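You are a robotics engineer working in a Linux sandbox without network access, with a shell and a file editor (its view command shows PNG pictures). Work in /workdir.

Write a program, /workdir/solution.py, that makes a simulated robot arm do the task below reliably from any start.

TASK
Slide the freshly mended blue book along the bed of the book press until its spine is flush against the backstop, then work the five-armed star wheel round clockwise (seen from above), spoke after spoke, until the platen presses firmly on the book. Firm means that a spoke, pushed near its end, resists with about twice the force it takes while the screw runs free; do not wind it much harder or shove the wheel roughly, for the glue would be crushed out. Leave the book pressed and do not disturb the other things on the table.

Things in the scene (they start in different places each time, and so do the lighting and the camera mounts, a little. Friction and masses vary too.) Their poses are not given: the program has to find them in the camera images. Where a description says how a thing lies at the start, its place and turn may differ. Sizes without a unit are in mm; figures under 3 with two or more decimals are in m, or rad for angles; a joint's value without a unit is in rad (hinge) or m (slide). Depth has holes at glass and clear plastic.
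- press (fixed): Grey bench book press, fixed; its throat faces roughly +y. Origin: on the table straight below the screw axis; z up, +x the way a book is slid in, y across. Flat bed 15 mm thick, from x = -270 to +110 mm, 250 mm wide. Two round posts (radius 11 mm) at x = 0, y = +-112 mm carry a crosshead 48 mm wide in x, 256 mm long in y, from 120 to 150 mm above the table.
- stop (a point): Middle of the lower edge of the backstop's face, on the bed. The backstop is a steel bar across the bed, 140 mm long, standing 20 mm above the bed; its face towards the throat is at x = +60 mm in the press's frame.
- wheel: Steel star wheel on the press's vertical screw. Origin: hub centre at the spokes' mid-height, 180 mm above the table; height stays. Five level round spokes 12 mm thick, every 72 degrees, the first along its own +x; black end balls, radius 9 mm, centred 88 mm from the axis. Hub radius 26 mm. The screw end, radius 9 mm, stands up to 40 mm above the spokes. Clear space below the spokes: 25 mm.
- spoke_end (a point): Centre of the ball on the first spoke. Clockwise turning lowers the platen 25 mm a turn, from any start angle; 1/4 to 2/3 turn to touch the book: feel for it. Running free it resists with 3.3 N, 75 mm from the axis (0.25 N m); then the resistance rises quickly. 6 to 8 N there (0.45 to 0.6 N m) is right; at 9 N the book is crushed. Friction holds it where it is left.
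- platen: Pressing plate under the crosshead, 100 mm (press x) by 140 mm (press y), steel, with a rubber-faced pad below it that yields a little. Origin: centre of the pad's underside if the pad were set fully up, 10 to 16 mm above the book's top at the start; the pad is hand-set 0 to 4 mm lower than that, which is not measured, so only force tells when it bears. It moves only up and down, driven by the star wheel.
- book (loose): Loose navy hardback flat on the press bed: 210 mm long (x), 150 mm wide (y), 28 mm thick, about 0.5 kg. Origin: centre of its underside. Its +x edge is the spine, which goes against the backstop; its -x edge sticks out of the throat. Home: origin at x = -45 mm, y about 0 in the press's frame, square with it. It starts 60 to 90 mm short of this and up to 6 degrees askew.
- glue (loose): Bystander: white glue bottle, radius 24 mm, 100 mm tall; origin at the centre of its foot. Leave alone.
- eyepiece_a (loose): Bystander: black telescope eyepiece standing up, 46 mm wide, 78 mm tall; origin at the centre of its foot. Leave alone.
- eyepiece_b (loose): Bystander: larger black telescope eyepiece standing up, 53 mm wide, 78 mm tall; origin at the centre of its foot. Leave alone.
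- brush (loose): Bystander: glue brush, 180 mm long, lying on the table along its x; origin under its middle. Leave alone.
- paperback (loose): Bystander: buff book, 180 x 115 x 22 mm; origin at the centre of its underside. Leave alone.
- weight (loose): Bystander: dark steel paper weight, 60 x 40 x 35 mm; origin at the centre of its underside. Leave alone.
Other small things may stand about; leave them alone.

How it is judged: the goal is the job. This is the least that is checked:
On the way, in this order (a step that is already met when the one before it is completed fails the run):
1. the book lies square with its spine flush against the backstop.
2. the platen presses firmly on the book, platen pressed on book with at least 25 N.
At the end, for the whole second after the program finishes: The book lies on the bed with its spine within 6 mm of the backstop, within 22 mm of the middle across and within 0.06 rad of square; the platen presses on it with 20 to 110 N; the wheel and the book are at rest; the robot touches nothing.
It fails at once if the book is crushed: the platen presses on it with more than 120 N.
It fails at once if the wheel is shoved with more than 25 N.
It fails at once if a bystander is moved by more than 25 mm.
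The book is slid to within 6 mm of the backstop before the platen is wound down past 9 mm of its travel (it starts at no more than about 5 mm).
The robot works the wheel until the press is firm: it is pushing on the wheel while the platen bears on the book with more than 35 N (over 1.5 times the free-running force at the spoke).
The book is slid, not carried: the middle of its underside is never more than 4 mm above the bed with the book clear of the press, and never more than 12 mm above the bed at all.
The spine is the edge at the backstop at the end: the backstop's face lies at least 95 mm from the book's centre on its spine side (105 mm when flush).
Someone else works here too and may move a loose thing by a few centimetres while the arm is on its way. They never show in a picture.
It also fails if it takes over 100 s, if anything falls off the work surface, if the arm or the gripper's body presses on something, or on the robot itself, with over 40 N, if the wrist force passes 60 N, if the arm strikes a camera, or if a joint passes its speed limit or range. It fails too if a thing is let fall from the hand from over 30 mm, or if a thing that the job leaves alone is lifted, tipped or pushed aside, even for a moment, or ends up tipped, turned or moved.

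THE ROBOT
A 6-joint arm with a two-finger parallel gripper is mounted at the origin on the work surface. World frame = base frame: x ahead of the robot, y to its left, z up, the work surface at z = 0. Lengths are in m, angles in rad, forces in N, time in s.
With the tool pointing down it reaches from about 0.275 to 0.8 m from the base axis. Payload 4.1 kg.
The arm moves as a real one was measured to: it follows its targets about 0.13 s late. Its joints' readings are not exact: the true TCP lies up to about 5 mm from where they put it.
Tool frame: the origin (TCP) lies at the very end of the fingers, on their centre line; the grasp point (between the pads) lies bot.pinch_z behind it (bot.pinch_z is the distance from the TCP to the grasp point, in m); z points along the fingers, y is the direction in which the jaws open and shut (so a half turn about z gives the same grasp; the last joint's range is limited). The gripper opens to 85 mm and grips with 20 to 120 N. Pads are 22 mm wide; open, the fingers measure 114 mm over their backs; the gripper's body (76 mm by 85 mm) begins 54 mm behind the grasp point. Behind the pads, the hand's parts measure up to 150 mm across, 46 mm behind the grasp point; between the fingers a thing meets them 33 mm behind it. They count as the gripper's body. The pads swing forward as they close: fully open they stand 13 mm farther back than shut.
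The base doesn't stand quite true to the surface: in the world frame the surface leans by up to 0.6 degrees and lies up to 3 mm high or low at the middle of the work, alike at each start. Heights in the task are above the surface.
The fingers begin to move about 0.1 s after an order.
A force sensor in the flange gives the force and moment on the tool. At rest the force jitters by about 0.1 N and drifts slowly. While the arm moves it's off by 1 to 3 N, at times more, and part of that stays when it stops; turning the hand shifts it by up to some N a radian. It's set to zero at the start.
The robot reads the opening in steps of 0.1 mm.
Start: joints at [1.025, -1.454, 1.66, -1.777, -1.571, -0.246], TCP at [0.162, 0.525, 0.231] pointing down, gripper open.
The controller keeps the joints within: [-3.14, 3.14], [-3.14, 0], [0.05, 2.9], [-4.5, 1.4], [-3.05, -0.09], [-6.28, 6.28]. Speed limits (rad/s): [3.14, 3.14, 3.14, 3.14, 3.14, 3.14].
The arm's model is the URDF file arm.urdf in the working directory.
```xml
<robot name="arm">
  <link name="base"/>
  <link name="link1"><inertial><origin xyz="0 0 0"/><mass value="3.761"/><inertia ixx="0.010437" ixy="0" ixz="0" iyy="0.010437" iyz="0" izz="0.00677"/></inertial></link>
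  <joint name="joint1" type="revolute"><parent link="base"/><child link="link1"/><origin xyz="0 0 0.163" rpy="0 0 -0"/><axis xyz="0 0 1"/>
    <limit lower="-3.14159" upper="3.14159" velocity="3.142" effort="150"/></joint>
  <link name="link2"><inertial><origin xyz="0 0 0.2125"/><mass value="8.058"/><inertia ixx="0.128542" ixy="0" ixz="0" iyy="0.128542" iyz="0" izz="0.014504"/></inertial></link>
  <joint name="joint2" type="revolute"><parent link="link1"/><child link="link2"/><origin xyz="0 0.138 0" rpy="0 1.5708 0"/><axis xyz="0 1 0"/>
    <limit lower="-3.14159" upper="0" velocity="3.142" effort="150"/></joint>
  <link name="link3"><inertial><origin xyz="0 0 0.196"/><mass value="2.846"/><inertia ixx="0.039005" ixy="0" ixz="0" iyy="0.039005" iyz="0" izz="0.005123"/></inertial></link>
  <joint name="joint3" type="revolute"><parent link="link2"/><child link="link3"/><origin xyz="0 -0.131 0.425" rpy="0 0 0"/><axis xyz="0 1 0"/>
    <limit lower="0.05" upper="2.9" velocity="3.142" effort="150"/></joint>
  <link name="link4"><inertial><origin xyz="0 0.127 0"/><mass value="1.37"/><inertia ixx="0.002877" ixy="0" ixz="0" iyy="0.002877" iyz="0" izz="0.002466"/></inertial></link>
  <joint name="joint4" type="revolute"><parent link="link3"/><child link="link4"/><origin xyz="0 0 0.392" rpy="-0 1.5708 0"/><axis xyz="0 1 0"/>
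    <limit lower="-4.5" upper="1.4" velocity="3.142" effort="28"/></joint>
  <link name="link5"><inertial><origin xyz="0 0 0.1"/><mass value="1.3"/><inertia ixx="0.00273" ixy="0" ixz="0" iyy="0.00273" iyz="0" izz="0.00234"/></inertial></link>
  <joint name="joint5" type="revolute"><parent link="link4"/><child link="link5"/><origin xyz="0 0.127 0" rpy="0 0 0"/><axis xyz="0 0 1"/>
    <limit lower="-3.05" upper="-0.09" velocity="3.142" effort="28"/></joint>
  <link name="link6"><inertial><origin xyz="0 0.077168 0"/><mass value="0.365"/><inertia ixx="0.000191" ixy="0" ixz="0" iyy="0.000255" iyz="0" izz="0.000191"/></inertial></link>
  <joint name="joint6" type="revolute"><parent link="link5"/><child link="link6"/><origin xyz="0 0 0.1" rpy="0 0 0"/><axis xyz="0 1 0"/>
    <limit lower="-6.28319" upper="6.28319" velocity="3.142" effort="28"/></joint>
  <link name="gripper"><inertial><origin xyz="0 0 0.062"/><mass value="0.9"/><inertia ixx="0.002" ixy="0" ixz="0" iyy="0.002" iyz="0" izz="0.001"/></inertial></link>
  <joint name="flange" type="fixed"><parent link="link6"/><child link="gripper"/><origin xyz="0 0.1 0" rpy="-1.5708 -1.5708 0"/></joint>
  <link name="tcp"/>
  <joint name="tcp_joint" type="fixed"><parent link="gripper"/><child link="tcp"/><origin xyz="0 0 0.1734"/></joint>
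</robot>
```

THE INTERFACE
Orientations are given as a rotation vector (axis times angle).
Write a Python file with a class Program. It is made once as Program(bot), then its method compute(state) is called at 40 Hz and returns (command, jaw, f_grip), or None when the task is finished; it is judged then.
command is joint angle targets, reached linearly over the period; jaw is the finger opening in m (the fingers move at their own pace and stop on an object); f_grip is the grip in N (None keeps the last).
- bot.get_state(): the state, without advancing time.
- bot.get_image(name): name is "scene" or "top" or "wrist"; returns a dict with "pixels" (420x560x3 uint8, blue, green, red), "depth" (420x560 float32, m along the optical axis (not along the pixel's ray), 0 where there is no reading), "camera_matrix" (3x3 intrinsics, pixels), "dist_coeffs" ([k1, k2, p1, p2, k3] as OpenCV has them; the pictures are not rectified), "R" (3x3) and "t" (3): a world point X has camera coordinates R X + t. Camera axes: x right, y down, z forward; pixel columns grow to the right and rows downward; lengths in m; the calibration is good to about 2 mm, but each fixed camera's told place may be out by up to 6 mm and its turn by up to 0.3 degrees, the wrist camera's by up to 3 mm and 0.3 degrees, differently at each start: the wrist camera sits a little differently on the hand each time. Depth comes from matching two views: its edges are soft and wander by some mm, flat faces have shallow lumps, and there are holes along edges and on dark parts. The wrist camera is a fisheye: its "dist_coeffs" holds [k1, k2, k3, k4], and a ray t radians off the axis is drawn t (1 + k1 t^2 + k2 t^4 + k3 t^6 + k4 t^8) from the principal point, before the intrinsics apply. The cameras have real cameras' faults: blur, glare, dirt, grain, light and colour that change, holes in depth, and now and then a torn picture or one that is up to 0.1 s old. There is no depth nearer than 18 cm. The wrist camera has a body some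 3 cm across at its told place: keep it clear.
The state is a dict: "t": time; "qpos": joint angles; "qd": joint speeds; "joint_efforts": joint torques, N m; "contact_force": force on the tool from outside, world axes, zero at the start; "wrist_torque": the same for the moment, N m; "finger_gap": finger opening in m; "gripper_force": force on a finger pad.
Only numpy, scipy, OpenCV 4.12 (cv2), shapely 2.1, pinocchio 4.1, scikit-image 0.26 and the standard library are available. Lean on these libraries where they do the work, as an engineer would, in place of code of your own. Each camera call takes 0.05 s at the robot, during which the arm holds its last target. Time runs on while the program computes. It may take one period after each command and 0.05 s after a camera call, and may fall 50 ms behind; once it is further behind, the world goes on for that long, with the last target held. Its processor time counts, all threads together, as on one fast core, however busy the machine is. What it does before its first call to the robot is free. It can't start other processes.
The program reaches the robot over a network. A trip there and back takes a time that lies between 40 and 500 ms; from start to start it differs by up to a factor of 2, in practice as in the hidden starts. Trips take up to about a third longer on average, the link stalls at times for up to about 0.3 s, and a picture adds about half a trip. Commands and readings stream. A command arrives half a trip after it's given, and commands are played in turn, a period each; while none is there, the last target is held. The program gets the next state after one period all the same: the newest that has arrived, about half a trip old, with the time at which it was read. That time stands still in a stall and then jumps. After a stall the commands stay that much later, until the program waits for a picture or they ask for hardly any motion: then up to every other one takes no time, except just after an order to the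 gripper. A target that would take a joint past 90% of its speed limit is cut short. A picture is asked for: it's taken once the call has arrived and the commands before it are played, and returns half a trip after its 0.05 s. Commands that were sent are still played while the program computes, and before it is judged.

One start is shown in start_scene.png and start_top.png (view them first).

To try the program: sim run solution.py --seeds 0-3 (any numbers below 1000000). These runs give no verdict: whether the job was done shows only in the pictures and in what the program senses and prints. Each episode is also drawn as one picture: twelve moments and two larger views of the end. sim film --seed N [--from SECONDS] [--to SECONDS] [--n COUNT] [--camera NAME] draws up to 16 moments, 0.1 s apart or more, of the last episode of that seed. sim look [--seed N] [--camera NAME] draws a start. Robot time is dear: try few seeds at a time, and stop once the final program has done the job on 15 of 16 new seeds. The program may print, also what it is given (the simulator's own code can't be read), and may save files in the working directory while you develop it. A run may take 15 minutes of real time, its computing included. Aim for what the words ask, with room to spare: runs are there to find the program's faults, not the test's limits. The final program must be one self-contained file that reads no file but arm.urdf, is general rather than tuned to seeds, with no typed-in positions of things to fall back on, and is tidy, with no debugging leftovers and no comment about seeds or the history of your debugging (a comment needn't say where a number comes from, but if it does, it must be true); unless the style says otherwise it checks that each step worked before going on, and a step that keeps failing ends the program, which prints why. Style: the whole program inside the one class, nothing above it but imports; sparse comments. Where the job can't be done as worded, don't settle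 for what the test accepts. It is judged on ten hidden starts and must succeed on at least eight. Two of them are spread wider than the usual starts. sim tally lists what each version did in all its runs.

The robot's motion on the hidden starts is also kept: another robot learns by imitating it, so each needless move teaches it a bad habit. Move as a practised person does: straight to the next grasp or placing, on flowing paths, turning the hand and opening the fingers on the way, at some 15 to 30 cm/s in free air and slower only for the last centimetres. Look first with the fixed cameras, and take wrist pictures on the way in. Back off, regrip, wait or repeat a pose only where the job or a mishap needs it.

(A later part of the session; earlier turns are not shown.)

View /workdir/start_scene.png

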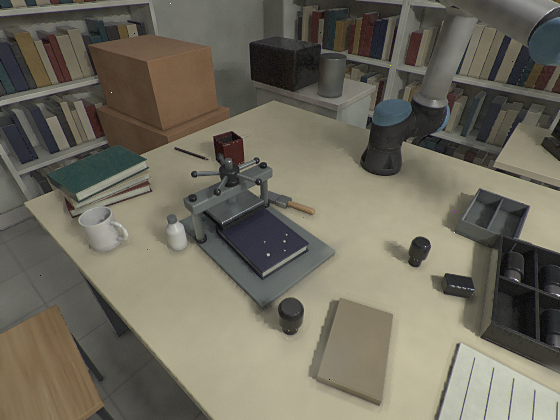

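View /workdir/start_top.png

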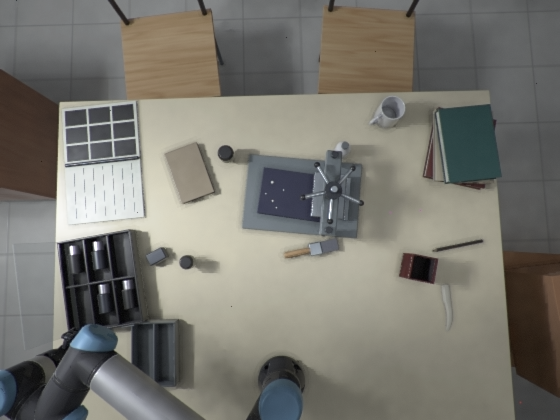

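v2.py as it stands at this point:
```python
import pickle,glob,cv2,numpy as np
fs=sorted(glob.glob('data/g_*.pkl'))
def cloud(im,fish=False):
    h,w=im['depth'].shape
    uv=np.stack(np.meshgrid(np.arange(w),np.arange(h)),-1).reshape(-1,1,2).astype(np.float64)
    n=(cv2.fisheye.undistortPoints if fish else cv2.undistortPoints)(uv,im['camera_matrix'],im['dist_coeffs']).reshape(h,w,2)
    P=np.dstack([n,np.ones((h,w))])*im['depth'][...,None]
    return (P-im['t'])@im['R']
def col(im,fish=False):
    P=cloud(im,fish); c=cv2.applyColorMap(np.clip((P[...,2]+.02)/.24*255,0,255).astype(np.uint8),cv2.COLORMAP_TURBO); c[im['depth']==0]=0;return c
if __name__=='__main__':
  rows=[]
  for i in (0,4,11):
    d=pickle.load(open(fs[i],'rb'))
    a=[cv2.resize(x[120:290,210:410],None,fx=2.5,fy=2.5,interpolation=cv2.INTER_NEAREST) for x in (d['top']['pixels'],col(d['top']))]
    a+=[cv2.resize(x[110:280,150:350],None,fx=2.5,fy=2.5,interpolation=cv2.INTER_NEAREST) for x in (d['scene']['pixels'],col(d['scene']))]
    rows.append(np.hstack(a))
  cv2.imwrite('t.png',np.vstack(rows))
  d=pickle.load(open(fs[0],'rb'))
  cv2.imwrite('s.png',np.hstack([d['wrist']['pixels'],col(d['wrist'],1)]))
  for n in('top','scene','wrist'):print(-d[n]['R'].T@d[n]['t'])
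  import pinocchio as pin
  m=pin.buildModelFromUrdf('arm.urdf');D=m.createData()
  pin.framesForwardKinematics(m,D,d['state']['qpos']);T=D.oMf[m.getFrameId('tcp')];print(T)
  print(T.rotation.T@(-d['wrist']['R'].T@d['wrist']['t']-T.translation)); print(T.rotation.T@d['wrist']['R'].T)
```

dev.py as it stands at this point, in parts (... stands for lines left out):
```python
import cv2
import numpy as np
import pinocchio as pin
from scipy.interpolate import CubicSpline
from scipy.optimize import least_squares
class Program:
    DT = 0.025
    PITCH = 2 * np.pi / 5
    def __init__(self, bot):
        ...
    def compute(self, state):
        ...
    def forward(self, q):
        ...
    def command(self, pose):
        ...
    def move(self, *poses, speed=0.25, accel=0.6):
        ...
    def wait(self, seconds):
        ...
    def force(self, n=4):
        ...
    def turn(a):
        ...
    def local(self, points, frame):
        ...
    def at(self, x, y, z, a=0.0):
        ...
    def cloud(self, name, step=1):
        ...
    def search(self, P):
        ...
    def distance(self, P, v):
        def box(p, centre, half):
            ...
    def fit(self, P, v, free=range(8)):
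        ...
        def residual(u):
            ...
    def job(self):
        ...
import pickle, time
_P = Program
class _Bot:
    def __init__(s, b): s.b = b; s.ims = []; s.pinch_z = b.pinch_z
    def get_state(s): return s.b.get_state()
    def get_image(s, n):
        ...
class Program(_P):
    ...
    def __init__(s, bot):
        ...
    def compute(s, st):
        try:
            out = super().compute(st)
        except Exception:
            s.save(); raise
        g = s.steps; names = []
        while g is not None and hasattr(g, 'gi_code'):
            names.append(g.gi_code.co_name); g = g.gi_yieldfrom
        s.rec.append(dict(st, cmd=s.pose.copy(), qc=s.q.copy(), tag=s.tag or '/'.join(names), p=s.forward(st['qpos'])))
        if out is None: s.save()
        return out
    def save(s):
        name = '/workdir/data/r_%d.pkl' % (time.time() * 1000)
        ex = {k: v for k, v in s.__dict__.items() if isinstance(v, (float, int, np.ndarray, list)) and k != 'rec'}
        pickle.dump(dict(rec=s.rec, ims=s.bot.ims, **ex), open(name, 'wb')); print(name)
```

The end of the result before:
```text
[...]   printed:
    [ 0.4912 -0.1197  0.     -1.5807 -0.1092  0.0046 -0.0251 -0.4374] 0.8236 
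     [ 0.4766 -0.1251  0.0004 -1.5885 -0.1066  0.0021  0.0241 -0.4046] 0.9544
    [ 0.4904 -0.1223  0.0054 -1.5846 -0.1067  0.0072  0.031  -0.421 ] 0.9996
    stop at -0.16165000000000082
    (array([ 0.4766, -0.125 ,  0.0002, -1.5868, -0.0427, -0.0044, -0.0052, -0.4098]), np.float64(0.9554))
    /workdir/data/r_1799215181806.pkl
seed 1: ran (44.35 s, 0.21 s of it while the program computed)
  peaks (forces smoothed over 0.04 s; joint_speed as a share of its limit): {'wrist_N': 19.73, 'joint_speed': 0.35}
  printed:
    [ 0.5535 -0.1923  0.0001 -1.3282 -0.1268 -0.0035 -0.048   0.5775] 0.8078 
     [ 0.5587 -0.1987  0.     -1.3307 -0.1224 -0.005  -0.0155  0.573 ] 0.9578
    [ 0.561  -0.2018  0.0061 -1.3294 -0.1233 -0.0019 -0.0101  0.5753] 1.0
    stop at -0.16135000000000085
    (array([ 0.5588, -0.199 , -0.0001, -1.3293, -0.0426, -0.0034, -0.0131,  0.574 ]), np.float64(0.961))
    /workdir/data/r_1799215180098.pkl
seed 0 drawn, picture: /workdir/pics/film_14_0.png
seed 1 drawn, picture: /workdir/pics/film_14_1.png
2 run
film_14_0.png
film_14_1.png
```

```bash
cd /workdir; cat > pl.py <<'E'
import pickle,sys,cv2,numpy as np
def plot(x,ys,w=1900,h=300,marks=(),title='',lim=None):
    im=np.full((h,w,3),255,np.uint8);ys=np.atleast_2d(ys)
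    lo,hi=lim or (np.nanmin(ys),np.nanmax(ys));hi+=1e-9
    X=lambda v:(50+(v-x.min())/(np.ptp(x))*(w-60)).astype(int);Y=lambda v:(h-15-(v-lo)/(hi-lo)*(h-30)).astype(int)
    st=10**np.floor(np.log10((hi-lo)/2.5));st*=2 if (hi-lo)/st>14 else 1
    for g in np.arange(np.ceil(lo/st)*st,hi,st):
        cv2.line(im,(50,Y(g)),(w,Y(g)),(220,)*3);cv2.putText(im,'%.3g'%round(g,6),(2,Y(g)+4),0,.4,(0,0,0))
    for i,(m,n) in enumerate(marks):
        cv2.line(im,(X(m),0),(X(m),h),(190,)*3);cv2.putText(im,'%s %.1f'%(n,m),(X(m)+2,10+11*(i%3)),0,.35,(0,0,0))
    for y,c in zip(ys,[(0,0,255),(0,150,0),(255,0,0),(0,0,0),(200,0,200),(0,170,200)]):
        ok=np.isfinite(y);cv2.polylines(im,[np.c_[X(x[ok]),Y(y[ok])].astype(np.int32)],False,c)
    cv2.putText(im,title,(60,h-4),0,.5,(0,0,0));return im
def load(f):
    d=pickle.load(open(f,'rb'));r=d['rec'];A={k:np.array([x[k] for x in r]) for k in r[0]}
    A['marks']=[(A['t'][i],A['tag'][i].split('/')[-1] if A['tag'][i].count('/')<2 else '/'.join(s[:4] for s in A['tag'][i].split('/')[1:])) for i in range(1,len(r)) if A['tag'][i]!=A['tag'][i-1]];return d,A
def rot(a):c,s=np.cos(a),np.sin(a);return np.array([[c,-s,0],[s,c,0],[0,0,1]])
if __name__=='__main__':
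    o=[]
    for f in sys.argv[1:]:
        d,A=load(f);R=rot(d['press'][3])
        o+=[plot(A['t'],(A['contact_force']@R).T,h=420,marks=A['marks'],title='F press',lim=(-14,12)),plot(A['t'],(A['wrist_torque']@R).T,marks=A['marks'],title='M',lim=(-2,2))]
    cv2.imwrite('t.png',np.vstack(o))
E
python pl.py data/r_1799215181806.pkl data/r_1799215180098.pkl
```

View /workdir/t.png

View /workdir/pics/film_14_0.png

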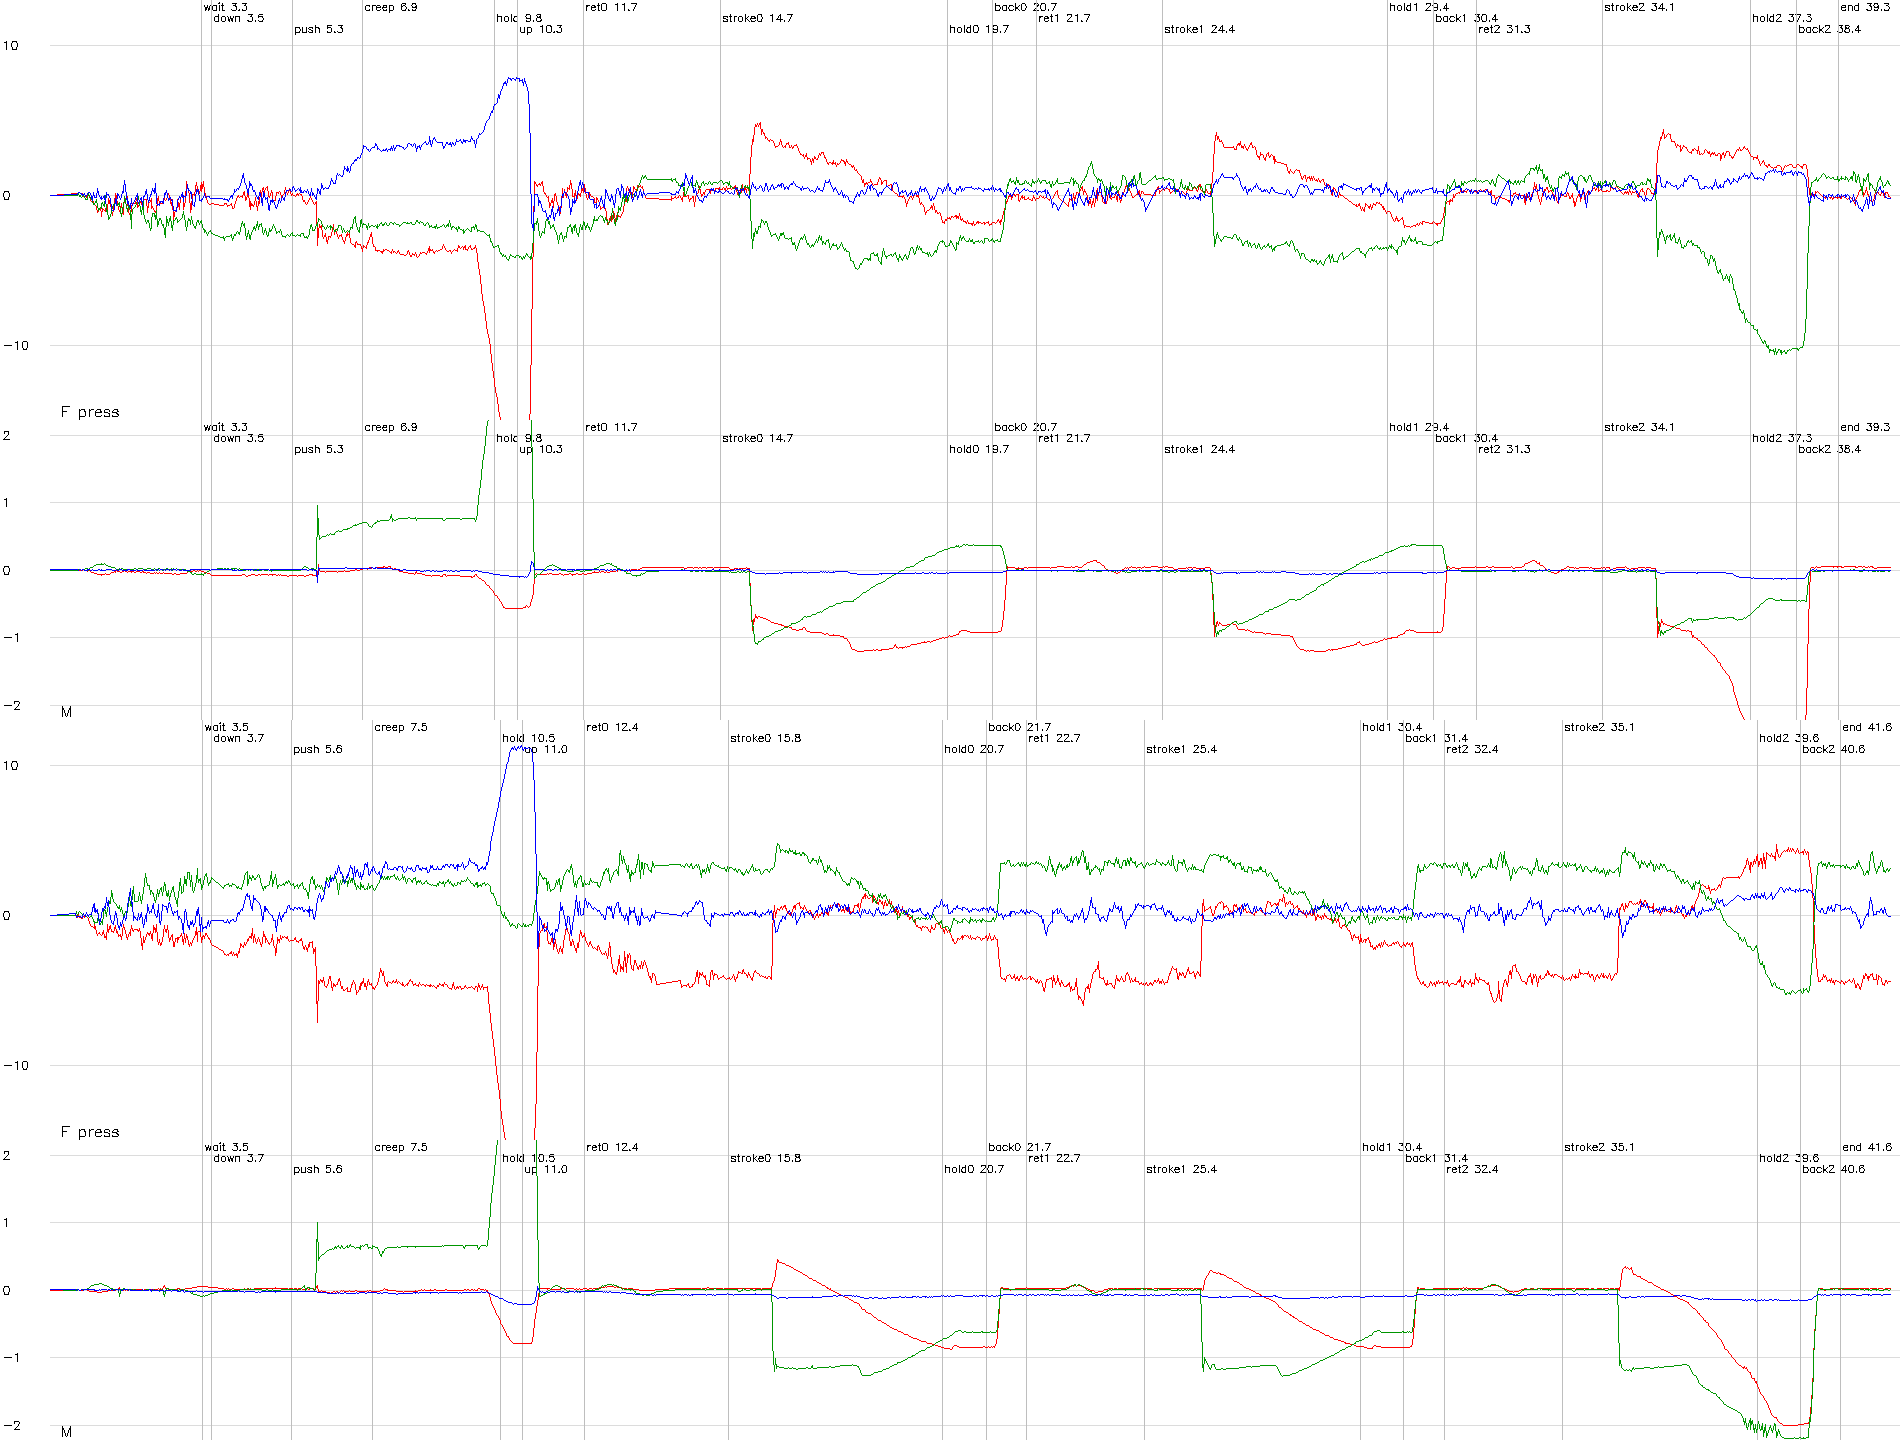

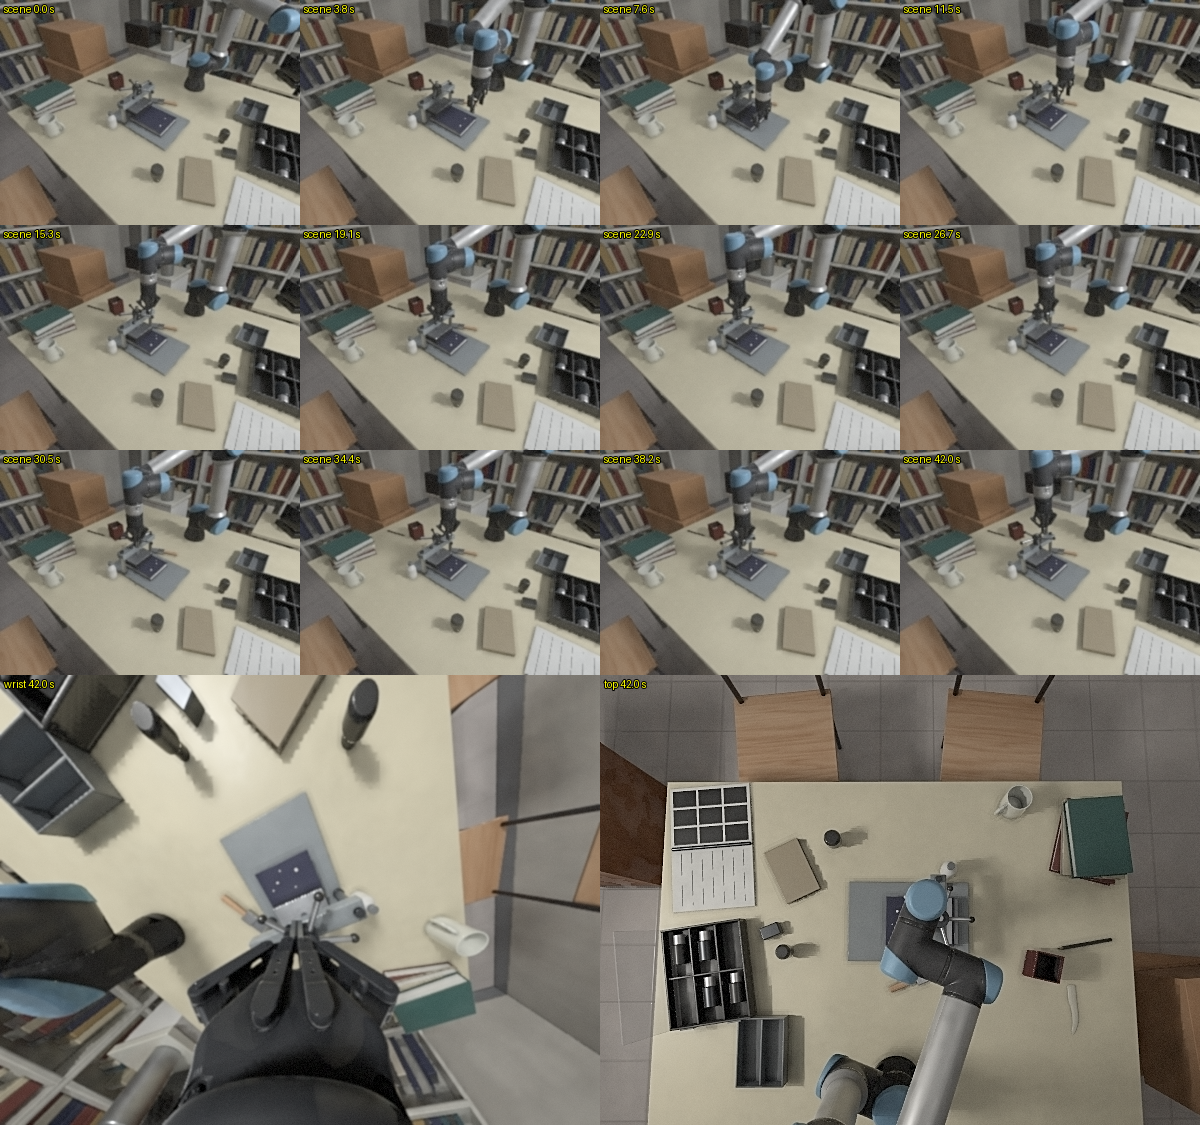

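```bash
cd /workdir; cat > an.py <<'E'
from pl import *
np.set_printoptions(precision=4,suppress=True,linewidth=200)
o=[]
for f in sys.argv[1:]:
    d,A=load(f);R=rot(d['press'][3]);t=A['t'];tag=A['tag']
    F=A['contact_force']@R;M=A['wrist_torque']@R;p=(A['p'][:,:3]-d['press'][:3])@R;c=(A['cmd'][:,:3]-d['press'][:3])@R
    i=np.where(tag=='push')[0][0]; j=np.where(tag=='hold')[0][-1]
    dF=F[j-8:j].mean(0)-F[i-8:i].mean(0);dM=M[j-8:j].mean(0)-M[i-8:i].mean(0);print('book',dF,dM,-dM[1]/dF[0],p[j],c[j])
    m=(tag=='creep')|(tag=='hold');o.append(np.hstack([plot(t[m],np.array([p[m,0],c[m,0]])*1e3,w=950),plot(t[m],[F[m,0],-M[m,1]/.25],w=950)]))
    row=[]
    for k in range(3):
        m=np.where((tag=='stroke%d'%k)|(tag=='hold%d'%k))[0];i=m[0]
        dF=F[m]-F[i-8:i].mean(0);dM=M[m]-M[i-8:i].mean(0)
        G=np.c_[-dM[:,1],dM[:,0]];L=(G*G).sum()/(G*dF[:,:2]).sum();print(k,L,np.std(dF[:,:2]-G/L,axis=0))
        G/=L;a=np.unwrap(np.arctan2(p[m,1],p[m,0])%(2*np.pi));tan=np.c_[-np.sin(a),np.cos(a)]
        tau=p[m,0]*G[:,1]-p[m,1]*G[:,0]
        row.append(plot(-np.degrees(a),[tau/.075,(tau+dM[:,2])/.075,(G*np.c_[np.cos(a),np.sin(a)]).sum(1),dM[:,2]/.075],w=633,h=400,lim=(-3,11)))
    o.append(cv2.resize(np.hstack(row),(1900,400)))
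    m=np.where(tag=='stroke0')[0]; print('lag',np.linalg.norm(c[m]-p[m],axis=1)[30:].mean()/.02, np.diff(t).max())
cv2.imwrite('t.png',np.vstack(o))
from v2 import col
d,A=load(sys.argv[1]);cv2.imwrite('s.png',np.vstack([np.hstack([im['pixels'],col(im,1)]) for n,im in d['ims'] if n=='wrist']))
E
python an.py data/r_1799215181806.pkl data/r_1799215180098.pkl
```

View /workdir/t.png

View /workdir/s.png

```text
book [-18.0067  -1.475    7.4721] [-0.4837  4.4525 -0.1008] 0.24726786953111063 [-0.1634  0.0001  0.0192] [-0.1617 -0.      0.019 ]
0 0.2447570883982844 [0.2856 0.2561]
1 0.2354366407954146 [0.2676 0.2321]
2 0.2546713349021018 [0.1985 0.224 ]
lag 0.322771050558871 0.6
book [-16.4258  -2.8102  10.8071] [-0.8091  3.9925 -0.1852] 0.24306105049482815 [-0.1628  0.0002  0.0191] [-0.1614 -0.      0.019 ]
0 0.2453543757656504 [0.2603 0.2179]
1 0.23802181204493253 [0.3127 0.2719]
2 0.25405885123037303 [0.2564 0.2336]
lag 0.35001142229791665 0.6
```

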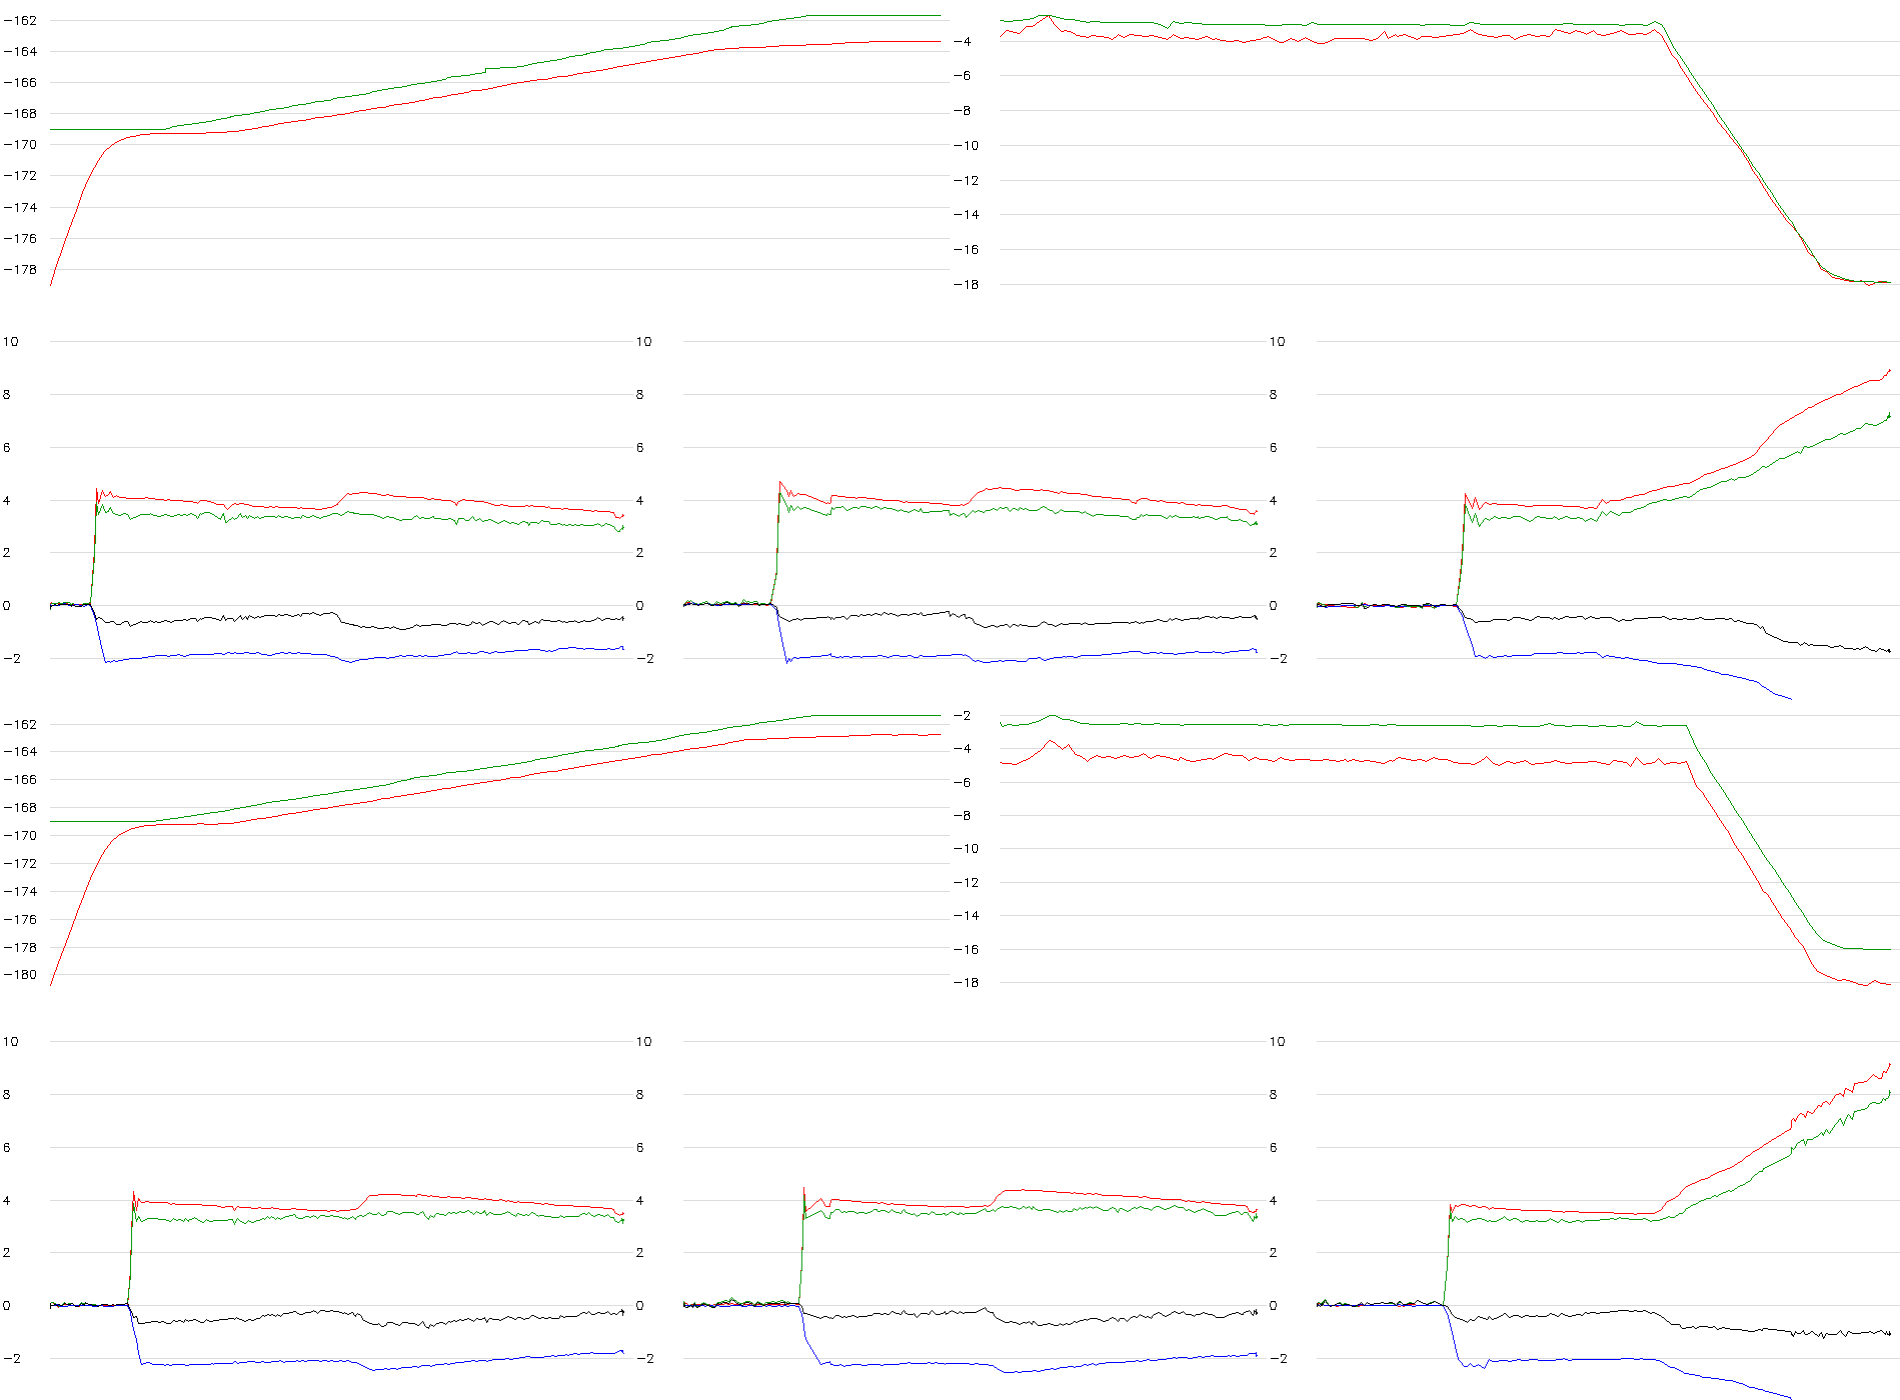

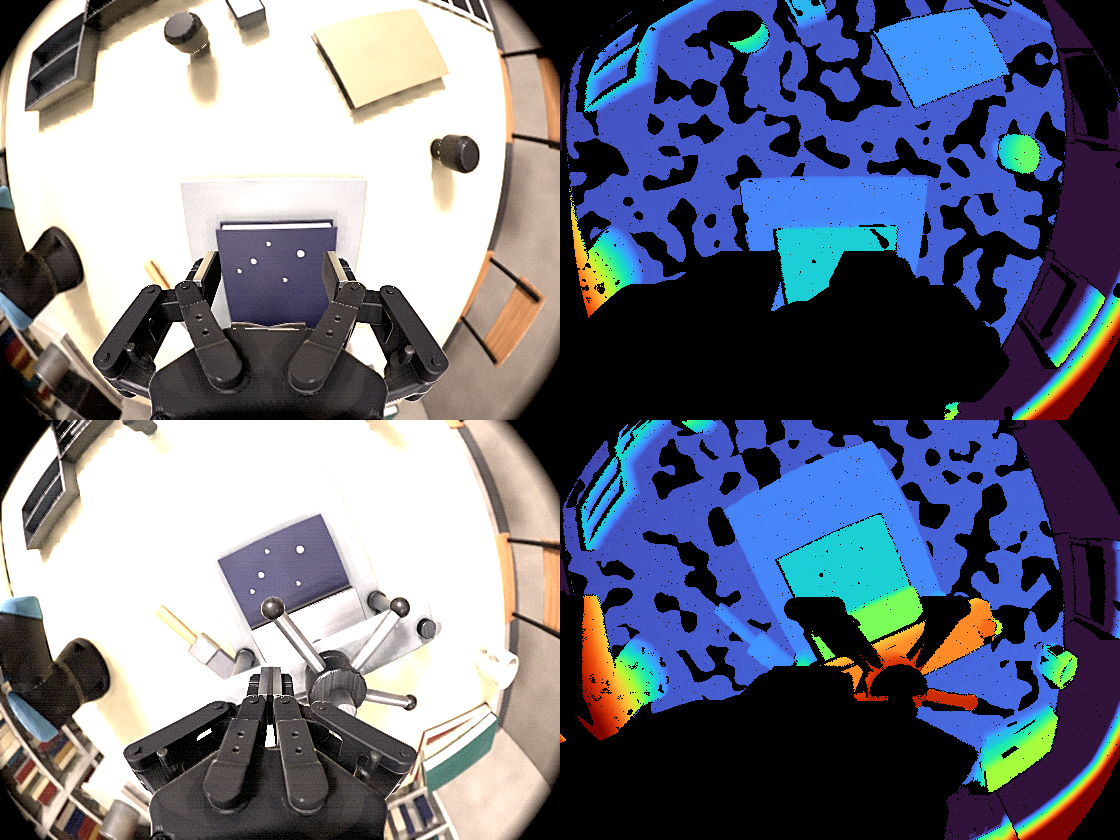

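```bash
cd /workdir; cat > solution.py <<'E'
import cv2
import numpy as np
import pinocchio as pin
from scipy.interpolate import CubicSpline
from scipy.optimize import least_squares


class Program:
    """Slides the book home with two fingertips, then winds the wheel with the shut fingers.

    A pose is (x, y, z, yaw), the tool pointing down. A layout is the press's pose in the world,
    then the book's (x, y, yaw) and the wheel's angle in the press's frame.
    """

    DT = 0.025
    LEVER = 0.245        # wrist moment per newton of sideways force at the fingertips

    BOOK_HOME = -0.045
    BOOK_REACH = 0.117   # from the book's centre back to the TCP while pushing
    PUSH_JAW = 0.07
    PUSH_Z = 0.018

    PITCH = 2 * np.pi / 5
    RADIUS = 0.067       # of the fingertips' circle round the screw
    LOW, HIGH = 0.166, 0.204
    TRAIL = 0.29         # angle by which the fingertips trail the spoke they push
    LANDING = 0.52       # angle behind a spoke at which they come down
    FREE, FIRM = 0.25, 0.52
    STEEPEST = 0.75      # bound on the rise of the torque, N m per rad

    class Failure(Exception):
        pass

    def __init__(self, bot):
        cv2.setNumThreads(1)
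        self.bot = bot
        self.model = pin.buildModelFromUrdf("arm.urdf")
        self.data = self.model.createData()
        self.tcp = self.model.getFrameId("tcp")
        self.q = np.array(bot.get_state()["qpos"])
        self.pose = self.forward(self.q)
        self.jaw = self.PUSH_JAW
        self.stamp = -1.0
        self.readings = []
        self.steps = self.job()

    def compute(self, state):
        if state["t"] > self.stamp:
            self.stamp = state["t"]
            self.readings.append(np.r_[self.forward(state["qpos"])[:3], state["wrist_torque"]])
        try:
            next(self.steps)
        except StopIteration:
            return None
        except self.Failure as why:
            print("Stopped:", why)
            return None
        return self.q.copy(), self.jaw, 60.0

    # The job

    def job(self):
        self.survey()
        first = np.radians(196)
        spoke = first + self.off_spoke(self.layout[7] - first)
        hand = spoke - np.radians(16) - np.pi
        via = []
        for _ in range(3):
            yield from self.reach_book(via)
            yield from self.push_book()
            yield from self.reach_wheel(spoke, hand)
            x, y, yaw = self.layout[4:7]
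            print(f"Book {1e3 * (self.BOOK_HOME - x):.1f} mm short, {1e3 * y:.1f} mm across, {yaw:.3f} rad askew")
            if self.seated and abs(x - self.BOOK_HOME) < 0.005 and abs(y) < 0.019 and abs(yaw) < 0.04:
                break
            via = [self.at(-0.14, 0, self.HIGH + 0.005)]
        else:
            raise self.Failure("the book will not lie square against the backstop")
        yield from self.wind(spoke, hand)

    def reach_book(self, via):
        yield from self.move(*via, self.behind_book(0.01, 0.17))
        yield from self.wait(0.15)
        self.look_closely()
        self.jaw = self.PUSH_JAW
        mark = len(self.readings)
        yield from self.move(self.behind_book(0.014, 0.08), self.behind_book(0.014, self.PUSH_Z), speed=0.2, accel=0.5)
        self.tare(mark)

    def push_book(self):
        x0, y0, _ = self.local(self.pose[:3], self.layout)
        yaw0 = self.layout[6]
        home = self.BOOK_HOME - self.BOOK_REACH
        creep = home - 0.006
        squaring = [x0 + 0.012, max(creep - 0.004, x0 + 0.03)]
        x, speed, sliding, self.seated = x0, 0.0, [], False
        while x < home + 0.012:
            tip, force, _ = self.feel(2)
            if tip[0] < creep and -force[0] > 1:
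                sliding.append(-force[0])
            resisted = -force[0] - np.median(sliding or [3.0])
            if resisted > (4 if tip[0] > creep - 0.003 else 15):
                self.seated = abs(tip[0] - home) < 0.009
                break
            # Near the backstop the command stays close to the reading, which bounds the force in a stall.
            room = max(creep, tip[0] + 0.0025) - x
            speed = min(speed + 0.25 * self.DT, 0.07, np.sqrt(0.005 ** 2 + 0.3 * max(creep - x, 0)))
            x += np.clip(room, 0, speed * self.DT)
            left = np.interp(x, squaring, [1, 0])
            self.command(self.at(x, left * y0, self.PUSH_Z + 0.001 * (1 - left), left * yaw0))
            yield

    def reach_wheel(self, spoke, hand):
        x, y, _ = self.local(self.pose[:3], self.layout)
        above = self.on_wheel(spoke + self.LANDING, self.HIGH, hand)
        side = self.local(above[:3], self.layout)[1]
        for _ in self.move(self.at(x - 0.006, y, 0.025), self.at(x - 0.012, y, 0.06), self.at(x - 0.005, y, 0.14),
                           self.at(-0.125, side / 3, self.HIGH, hand / 2), above):
            if self.pose[2] > 0.06:
                self.jaw = 0.0
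            yield
        yield from self.wait(0.15)
        self.layout[4:7] = self.BOOK_HOME, 0, 0
        self.look_closely()

    def wind(self, spoke, hand):
        start, end = spoke + self.LANDING, spoke + self.TRAIL - self.PITCH
        mark = len(self.readings)
        yield from self.move(self.on_wheel(start, self.LOW, hand))
        self.free, self.load, misses = None, self.FREE, 0
        for _ in range(7):
            self.tare(mark)
            angle, torques = yield from self.stroke(start, end, hand)
            if self.load > self.target() - 0.03:
                break
            if len(torques) < 10:
                misses += 1
            elif self.free is None:
                self.free = np.median(torques)
            if misses == 2:
                break
            mark = len(self.readings) + 15
            arch = [(angle + 0.1, self.LOW + 0.008), (angle + 0.45, self.HIGH - 0.004), (spoke, self.HIGH + 0.004),
                    (start - 0.1, self.HIGH - 0.003), (start + 0.02, self.LOW + 0.018), (start, self.LOW)]
            yield from self.move(*(self.on_wheel(a, z, hand) for a, z in arch), speed=0.18, accel=0.8)
        yield from self.move(self.on_wheel(angle + 0.1, self.LOW + 0.006, hand),
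                             self.on_wheel(angle + 0.2, self.HIGH + 0.03, hand), speed=0.15)
        if misses == 2:
            raise self.Failure("the fingers keep missing the spokes")
        if self.load <= self.target() - 0.03:
            raise self.Failure("the wheel still runs free after more than a full turn")
        print(f"Pressed: {self.load:.2f} N m at the wheel, against {self.free or self.FREE:.2f} N m running free")

    def stroke(self, angle, end, hand):
        """Pushes one spoke clockwise, to the end of the stroke or until the press is firm."""
        target, before = self.target(), self.load
        rate, torques = 0.0, []
        for _ in range(round(12 / self.DT)):
            tip, _, torque = self.feel(5)
            felt = np.arctan2(tip[1], tip[0]) % (2 * np.pi)
            if torque > 0.12:
                torques.append(torque)
            if torque > target - 0.015:
                yield from self.wait(0.3)
                self.load, rate = self.feel(5)[2], 0.0
                if self.load > target - 0.03:
                    return angle, torques
                continue
            # The readings are late: go no further past them than the steepest rise would allow.
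            limit = felt - 0.025 - (target - max(torque, before)) / self.STEEPEST
            nearly_firm = torque > target - 0.2 and limit > end - 0.15
            goal = end - 0.3 if nearly_firm else end
            if angle < goal + 0.003:
                self.load = np.clip(torque, before, target - 0.03)
                return angle, torques
            rate = min(rate + 3 * self.DT, 0.75, np.sqrt(6 * (angle - goal)), 12 * max(angle - limit, 0))
            angle -= rate * self.DT
            self.command(self.on_wheel(angle, self.LOW, hand))
            yield
        raise self.Failure("the wheel does not follow the fingers")

    def target(self):
        return self.FIRM + np.clip((self.free or self.FREE) - self.FREE, -0.04, 0.04)

    # Touch

    def tare(self, since):
        self.bias = np.median(self.readings[min(since, len(self.readings) - 5):], axis=0)[3:]

    def feel(self, count):
        """Fingertip place, sideways force and torque about the screw, in the press's frame.

        All come from the wrist moment, which is far steadier in motion than the force reading.
        """
        recent = np.array(self.readings[-count:])
        tip = self.local(recent[:, :3], self.layout)
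        moment = (recent[:, 3:] - self.bias) @ self.turn(self.layout[3])
        force = np.c_[-moment[:, 1], moment[:, 0]] / self.LEVER
        torque = tip[:, 0] * force[:, 1] - tip[:, 1] * force[:, 0] + moment[:, 2]
        return np.median(tip, axis=0), np.median(force, axis=0), np.median(torque)

    # Sight

    def survey(self):
        for _ in range(4):
            top, scene = self.levelled("top"), self.levelled("scene")
            both = np.vstack([top, scene])
            press = self.search(both)
            x, y, z = self.local(both, press).T
            spokes = (abs(np.hypot(x, y) - 0.072) < 0.028) & (abs(z - 0.184) < 0.016)
            wheel = np.angle(np.exp(5j * np.arctan2(y, x)[spokes]).sum()) / 5
            guess = np.r_[press, -0.12, 0, 0, wheel]
            (a, fit_a), (b, fit_b) = self.fit(top, guess), self.fit(scene, guess)
            if min(fit_a, fit_b) > 0.65 and np.all(abs(a - b) < [0.03, 0.03, 0.01, 0.03, 0.04, 0.04, 0.15, 0.12]):
                self.layout = np.r_[(a[:4] + b[:4]) / 2, b[4:]]
                return
        raise self.Failure("the fixed cameras do not show the press clearly")

    def look_closely(self):
        """Places the press relative to the hand, and the book on its bed, with the wrist camera."""
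        for _ in range(4):
            points, _ = self.cloud("wrist")
            layout, fit = self.fit(points, self.guess_book(points, self.layout), [0, 1, 2, 4, 5, 6])
            if fit < 0.85 or np.linalg.norm(layout[:3] - self.layout[:3]) > 0.025:
                continue
            if np.linalg.norm(layout[4:6] - self.layout[4:6]) > 0.012:
                # The book has been moved, perhaps to where the hand hides most of it.
                points = self.levelled("scene")
                other, fit = self.fit(points, self.guess_book(points, layout))
                if fit < 0.8:
                    continue
                layout[4:7] = other[4:7]
            self.layout = layout
            return
        raise self.Failure("the cameras do not show the book on the bed clearly")

    def guess_book(self, points, layout):
        x, y, z = self.local(points, layout).T
        cover = (abs(z - 0.043) < 0.01) & (abs(x + 0.19) < 0.11) & (abs(y) < 0.125)
        guess = layout.copy()
        if cover.sum() > 100:
            guess[4:6] = np.percentile(x[cover], 2) + 0.105, np.percentile(y[cover], [2, 98]).mean()
        return guess

    def cloud(self, name):
        image = self.bot.get_image(name)
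        v, u = np.nonzero(image["depth"] > 0)
        undistort = cv2.fisheye.undistortPoints if name == "wrist" else cv2.undistortPoints
        rays = undistort(np.c_[u, v][:, None].astype(float), image["camera_matrix"], image["dist_coeffs"])[:, 0]
        points = (np.c_[rays, np.ones(len(u))] * image["depth"][v, u, None] - image["t"]) @ image["R"]
        x, y, z = points.T
        return points[(abs(x - 0.55) < 0.4) & (abs(y) < 0.55) & (z > -0.05)], -image["R"].T @ image["t"]

    def levelled(self, name):
        """A fixed camera's points, their depth scaled to put the table at z = 0."""
        points, eye = self.cloud(name)
        counts, edges = np.histogram(points[:, 2], 40, (-0.04, 0.04))
        basis, plane = np.c_[points[:, :2], np.ones(len(points))], np.array([0, 0, edges[counts.argmax()]])
        for tolerance in (0.012, 0.008, 0.006):
            table = np.flatnonzero(abs(points[:, 2] - basis @ plane) < tolerance)[::5]
            plane = np.linalg.lstsq(basis[table], points[table, 2], rcond=None)[0]
        return eye + (points - eye) * (eye[2] / (eye[2] - basis @ plane))[:, None]

    def search(self, points):
        """Rough pose of the press, by matching its height map against the table's."""
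        cell, corner, half = 0.008, np.array([0, -0.6]), 36
        height = np.zeros((125 + 2 * half, 150 + 2 * half), np.float32)
        cells = ((points[:, :2] - corner) / cell).astype(int) + half
        np.maximum.at(height, tuple(cells.T), np.minimum(points[:, 2], 0.15).astype(np.float32))
        grid = cell * np.moveaxis(np.mgrid[-half:half + 1, -half:half + 1], 0, -1)
        found = []
        for yaw in np.radians(np.arange(-150, -29, 6)):
            x, y = np.moveaxis(grid @ self.turn(yaw)[:2, :2], -1, 0)
            mask, *parts = [(abs(x - centre) < long) & (abs(y) < wide) for centre, long, wide in (
                (-0.08, 0.2, 0.15), (0, 0.024, 0.128), (0, 0.05, 0.07), (-0.11, 0.11, 0.075), (-0.08, 0.19, 0.125))]
            shape = np.select(parts, [0.15, 0.08, 0.043, 0.015]).astype(np.float32)
            cost = cv2.matchTemplate(height, shape, cv2.TM_SQDIFF, mask=mask.astype(np.float32)) / mask.sum()
            best = np.unravel_index(cost.argmin(), cost.shape)
            found.append((cost[best], *(corner + (np.array(best) + 0.5) * cell), 0, yaw))
        return np.array(min(found)[1:])

    def fit(self, points, guess, free=slice(None)):
        """Fits the layout to depth points; also returns the share of them that it explains."""
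        layout = guess.copy()

        def residual(values):
            layout[free] = values
            return self.distance(near, layout)

        for scale, count in ((0.008, 2000), (0.003, 5000)):
            x, y, z = self.local(points, layout).T
            platen = (abs(x) < 0.06) & (abs(y) < 0.085) & (z < 0.12)
            near = points[(abs(x + 0.08) < 0.21) & (abs(y) < 0.145) & (z < 0.2) & (np.hypot(x, y) > 0.035) & ~platen]
            if len(near) < 500:
                return layout, 0.0
            near = np.random.default_rng(0).permutation(near)[:count]
            result = least_squares(residual, layout[free].copy(), loss="cauchy", f_scale=scale, max_nfev=15,
                                   ftol=1e-4, x_scale=np.array([1, 1, 1, 8, 1, 1, 12, 12])[free])
            layout[free] = result.x
        return layout, np.mean(abs(result.fun) < 0.005)

    def distance(self, points, layout):
        """Signed distance to the nearest of table, bed, crosshead, posts, book, spokes and balls."""
        def box(offset, half):
            d = abs(offset) - half
            return np.linalg.norm(np.maximum(d, 0), axis=1) + np.minimum(d.max(axis=1), 0)

        p = self.local(points, layout)
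        x, y, z = p.T
        r, a = np.hypot(x, y), self.off_spoke(np.arctan2(y, x) - layout[7])
        along, across = r * np.cos(a) - 0.088, np.hypot(r * np.sin(a), z - 0.18)
        return np.min([z,
                       box(p - [-0.08, 0, -0.015], [0.19, 0.125, 0.03]),
                       box(p - [0, 0, 0.135], [0.024, 0.128, 0.015]),
                       np.maximum(np.hypot(x, abs(y) - 0.112) - 0.011, z - 0.15),
                       box(self.local(p, [layout[4], layout[5], 0, layout[6]]), [0.105, 0.075, 0.043]),
                       np.hypot(np.maximum(along, 0), across) - 0.006,
                       np.hypot(along, across) - 0.009], axis=0)

    # Frames

    @staticmethod
    def turn(angle):
        return pin.rpy.rpyToMatrix(0.0, 0.0, float(angle))

    def local(self, points, frame):
        return (points - frame[:3]) @ self.turn(frame[3])

    def off_spoke(self, angle):
        return (angle + self.PITCH / 2) % self.PITCH - self.PITCH / 2

    def at(self, x, y, z, yaw=0.0):
        """World pose for a place in the press's frame; at yaw 0 the wrist camera is on the side away from the press."""
        return np.r_[self.layout[:3] + self.turn(self.layout[3]) @ [x, y, z], self.layout[3] + np.pi + yaw]

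    def behind_book(self, gap, z):
        x, y, yaw = self.layout[4:7]
        back = self.BOOK_REACH + gap
        return self.at(x - back * np.cos(yaw), y - back * np.sin(yaw), z, yaw)

    def on_wheel(self, angle, z, hand):
        return self.at(self.RADIUS * np.cos(angle), self.RADIUS * np.sin(angle), z, hand)

    # Motion

    def forward(self, q):
        pin.framesForwardKinematics(self.model, self.data, np.asarray(q))
        tool = self.data.oMf[self.tcp]
        return np.r_[tool.translation, np.arctan2(tool.rotation[1, 0], tool.rotation[0, 0])]

    def command(self, pose):
        attitude = self.turn(pose[3]) @ np.diag([1.0, -1.0, -1.0])
        for _ in range(3):
            jacobian = pin.computeFrameJacobian(self.model, self.data, self.q, self.tcp, pin.LOCAL_WORLD_ALIGNED)
            tool = pin.updateFramePlacement(self.model, self.data, self.tcp)
            error = np.r_[pose[:3] - tool.translation, pin.log3(attitude @ tool.rotation.T)]
            self.q = self.q + np.linalg.solve(jacobian, error)
        self.pose = pose

    def move(self, *poses, speed=0.25, accel=0.6):
        """One smooth curve through the poses, from rest to rest."""
        poses = np.array([self.pose, *poses])
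        s = np.r_[0, np.cumsum(np.linalg.norm(np.diff(poses, axis=0) * [1, 1, 1, 0.12], axis=1) + 1e-6)]
        speed = min(speed, np.sqrt(s[-1] * accel / 1.5))
        ramp = 1.5 * speed / accel
        t = np.arange(self.DT / 2, s[-1] / speed + ramp + self.DT, self.DT)
        pace = np.sin(np.pi / 2 * np.minimum(np.minimum(t, t[::-1]) / ramp, 1)) ** 2
        for pose in CubicSpline(s, poses, bc_type="natural")(s[-1] * np.cumsum(pace) / pace.sum()):
            self.command(pose)
            yield

    def wait(self, seconds):
        for _ in range(round(seconds / self.DT)):
            yield
E
python - <<'E'
s=open('/workdir/wrap.txt').read()
s=s.replace("p=s.forward(st['qpos'])))","p=s.forward(st['qpos']), lay=s.layout.copy() if hasattr(s,'layout') else np.zeros(8), bias=getattr(s,'bias',np.zeros(3))))")
s=s.replace("    def save(s):","""    def fit(s, *a):
        v, q = super().fit(*a); print('fit', np.array2string(v * [1e3,1e3,1e3,57.3,1e3,1e3,57.3,57.3], precision=1, suppress_small=True, max_line_width=200), round(q, 3)); return v, q
    def save(s):
        s.rec and s.bot.get_image('scene')""")
open('/workdir/wrap.txt','w').write(s)
E
cat solution.py wrap.txt > dev.py; sim run dev.py --seeds 2-5 | tee log1.txt
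```

```text
seed 2: ran (23.24 s, 0.32 s of it while the program computed)
  peaks (forces smoothed over 0.04 s; joint_speed as a share of its limit): {'wrist_N': 13.04, 'joint_speed': 0.19}
  printed:
    fit [ 532.4 -175.9    0.2 -103.3 -118.2    5.4   -3.9  -19.1] 0.805
    fit [ 525.4 -171.    -0.5 -103.3 -113.4   -1.2   -5.8  -19.7] 0.954
    fit [ 532.8 -180.7    5.1 -103.3 -114.7    0.8   -4.8  -19.7] 0.999
    fit [ 529.7 -179.4    5.6 -103.3  -46.2    4.8    2.2  -19.7] 0.978
    Book 1.2 mm short, 4.8 mm across, 0.038 rad askew
    Pressed: 0.53 N m at the wheel, against 0.25 N m running free
    /workdir/data/r_1799215457305.pkl
seed 3: ran (31.55 s, 0.48 s of it while the program computed)
  peaks (forces smoothed over 0.04 s; joint_speed as a share of its limit): {'wrist_N': 16.63, 'joint_speed': 0.3}
  printed:
    fit [ 569.6 -241.9    0.1  -88.  -132.1   -3.5   -4.7   19.7] 0.808
    fit [ 566.6 -237.8    0.1  -87.9 -129.7   -4.5   -3.2   19.2] 0.955
    fit [ 571.9 -237.6    7.3  -87.9 -130.7    0.4   -2.8   19.2] 1.0
    fit [ 570.4 -236.2    7.9  -87.9  -45.     2.5    2.4   19.2] 0.99
    Book 0.0 mm short, 2.5 mm across, 0.042 rad askew
    fit [ 572.8 -238.     7.6  -87.9  -44.3    1.1    0.5   19.2] 1.0
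    fit [ 570.2 -236.3    7.9  -87.9  -46.6    1.7    1.2   19.2] 0.994
    Book 1.6 mm short, 1.7 mm across, 0.021 rad askew
    Pressed: 0.51 N m at the wheel, against 0.24 N m running free
    /workdir/data/r_1799215466785.pkl
seed 4: ran (22.75 s, 0.32 s of it while the program computed)
  peaks (forces smoothed over 0.04 s; joint_speed as a share of its limit): {'wrist_N': 10.9, 'joint_speed': 0.26}
  printed:
    fit [ 635.2 -155.9   -0.2  -91.1 -115.     1.2    4.    15.3] 0.797
    fit [ 635.1 -159.     0.1  -90.3 -112.6   -3.1    1.7   17. ] 0.964
    fit [ 645.2 -155.6    3.2  -90.7 -113.4    0.3    3.2   17. ] 1.0
    fit [ 643.4 -154.6    3.8  -90.7  -42.9    0.4    0.2   17. ] 0.991
    Book -2.1 mm short, 0.4 mm across, 0.003 rad askew
    Pressed: 0.50 N m at the wheel, against 0.23 N m running free
    /workdir/data/r_1799215454986.pkl
seed 5: ran (24.27 s, 0.35 s of it while the program computed)
  peaks (forces smoothed over 0.04 s; joint_speed as a share of its limit): {'wrist_N': 12.88, 'joint_speed': 0.24}
  printed:
    fit [ 659.  -159.4   -0.5  -97.1 -137.2    0.6   -5.2   -4.4] 0.804
    fit [ 659.9 -162.3   -0.   -97.  -132.    -4.2   -4.9   -3.3] 0.958
    fit [ 666.  -157.5    3.7  -97.  -130.9   -1.7   -4.9   -3.3] 1.0
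    fit [ 663.8 -155.8    4.   -97.   -45.1    1.     0.3   -3.3] 0.979
    Book 0.1 mm short, 1.0 mm across, 0.005 rad askew
    Pressed: 0.52 N m at the wheel, against 0.25 N m running free
    /workdir/data/r_1799215458027.pkl
seed 2 drawn, picture: /workdir/pics/film_18_2.png
seed 3 drawn, picture: /workdir/pics/film_18_3.png
seed 4 drawn, picture: /workdir/pics/film_18_4.png
seed 5 drawn, picture: /workdir/pics/film_18_5.png
4 run
```

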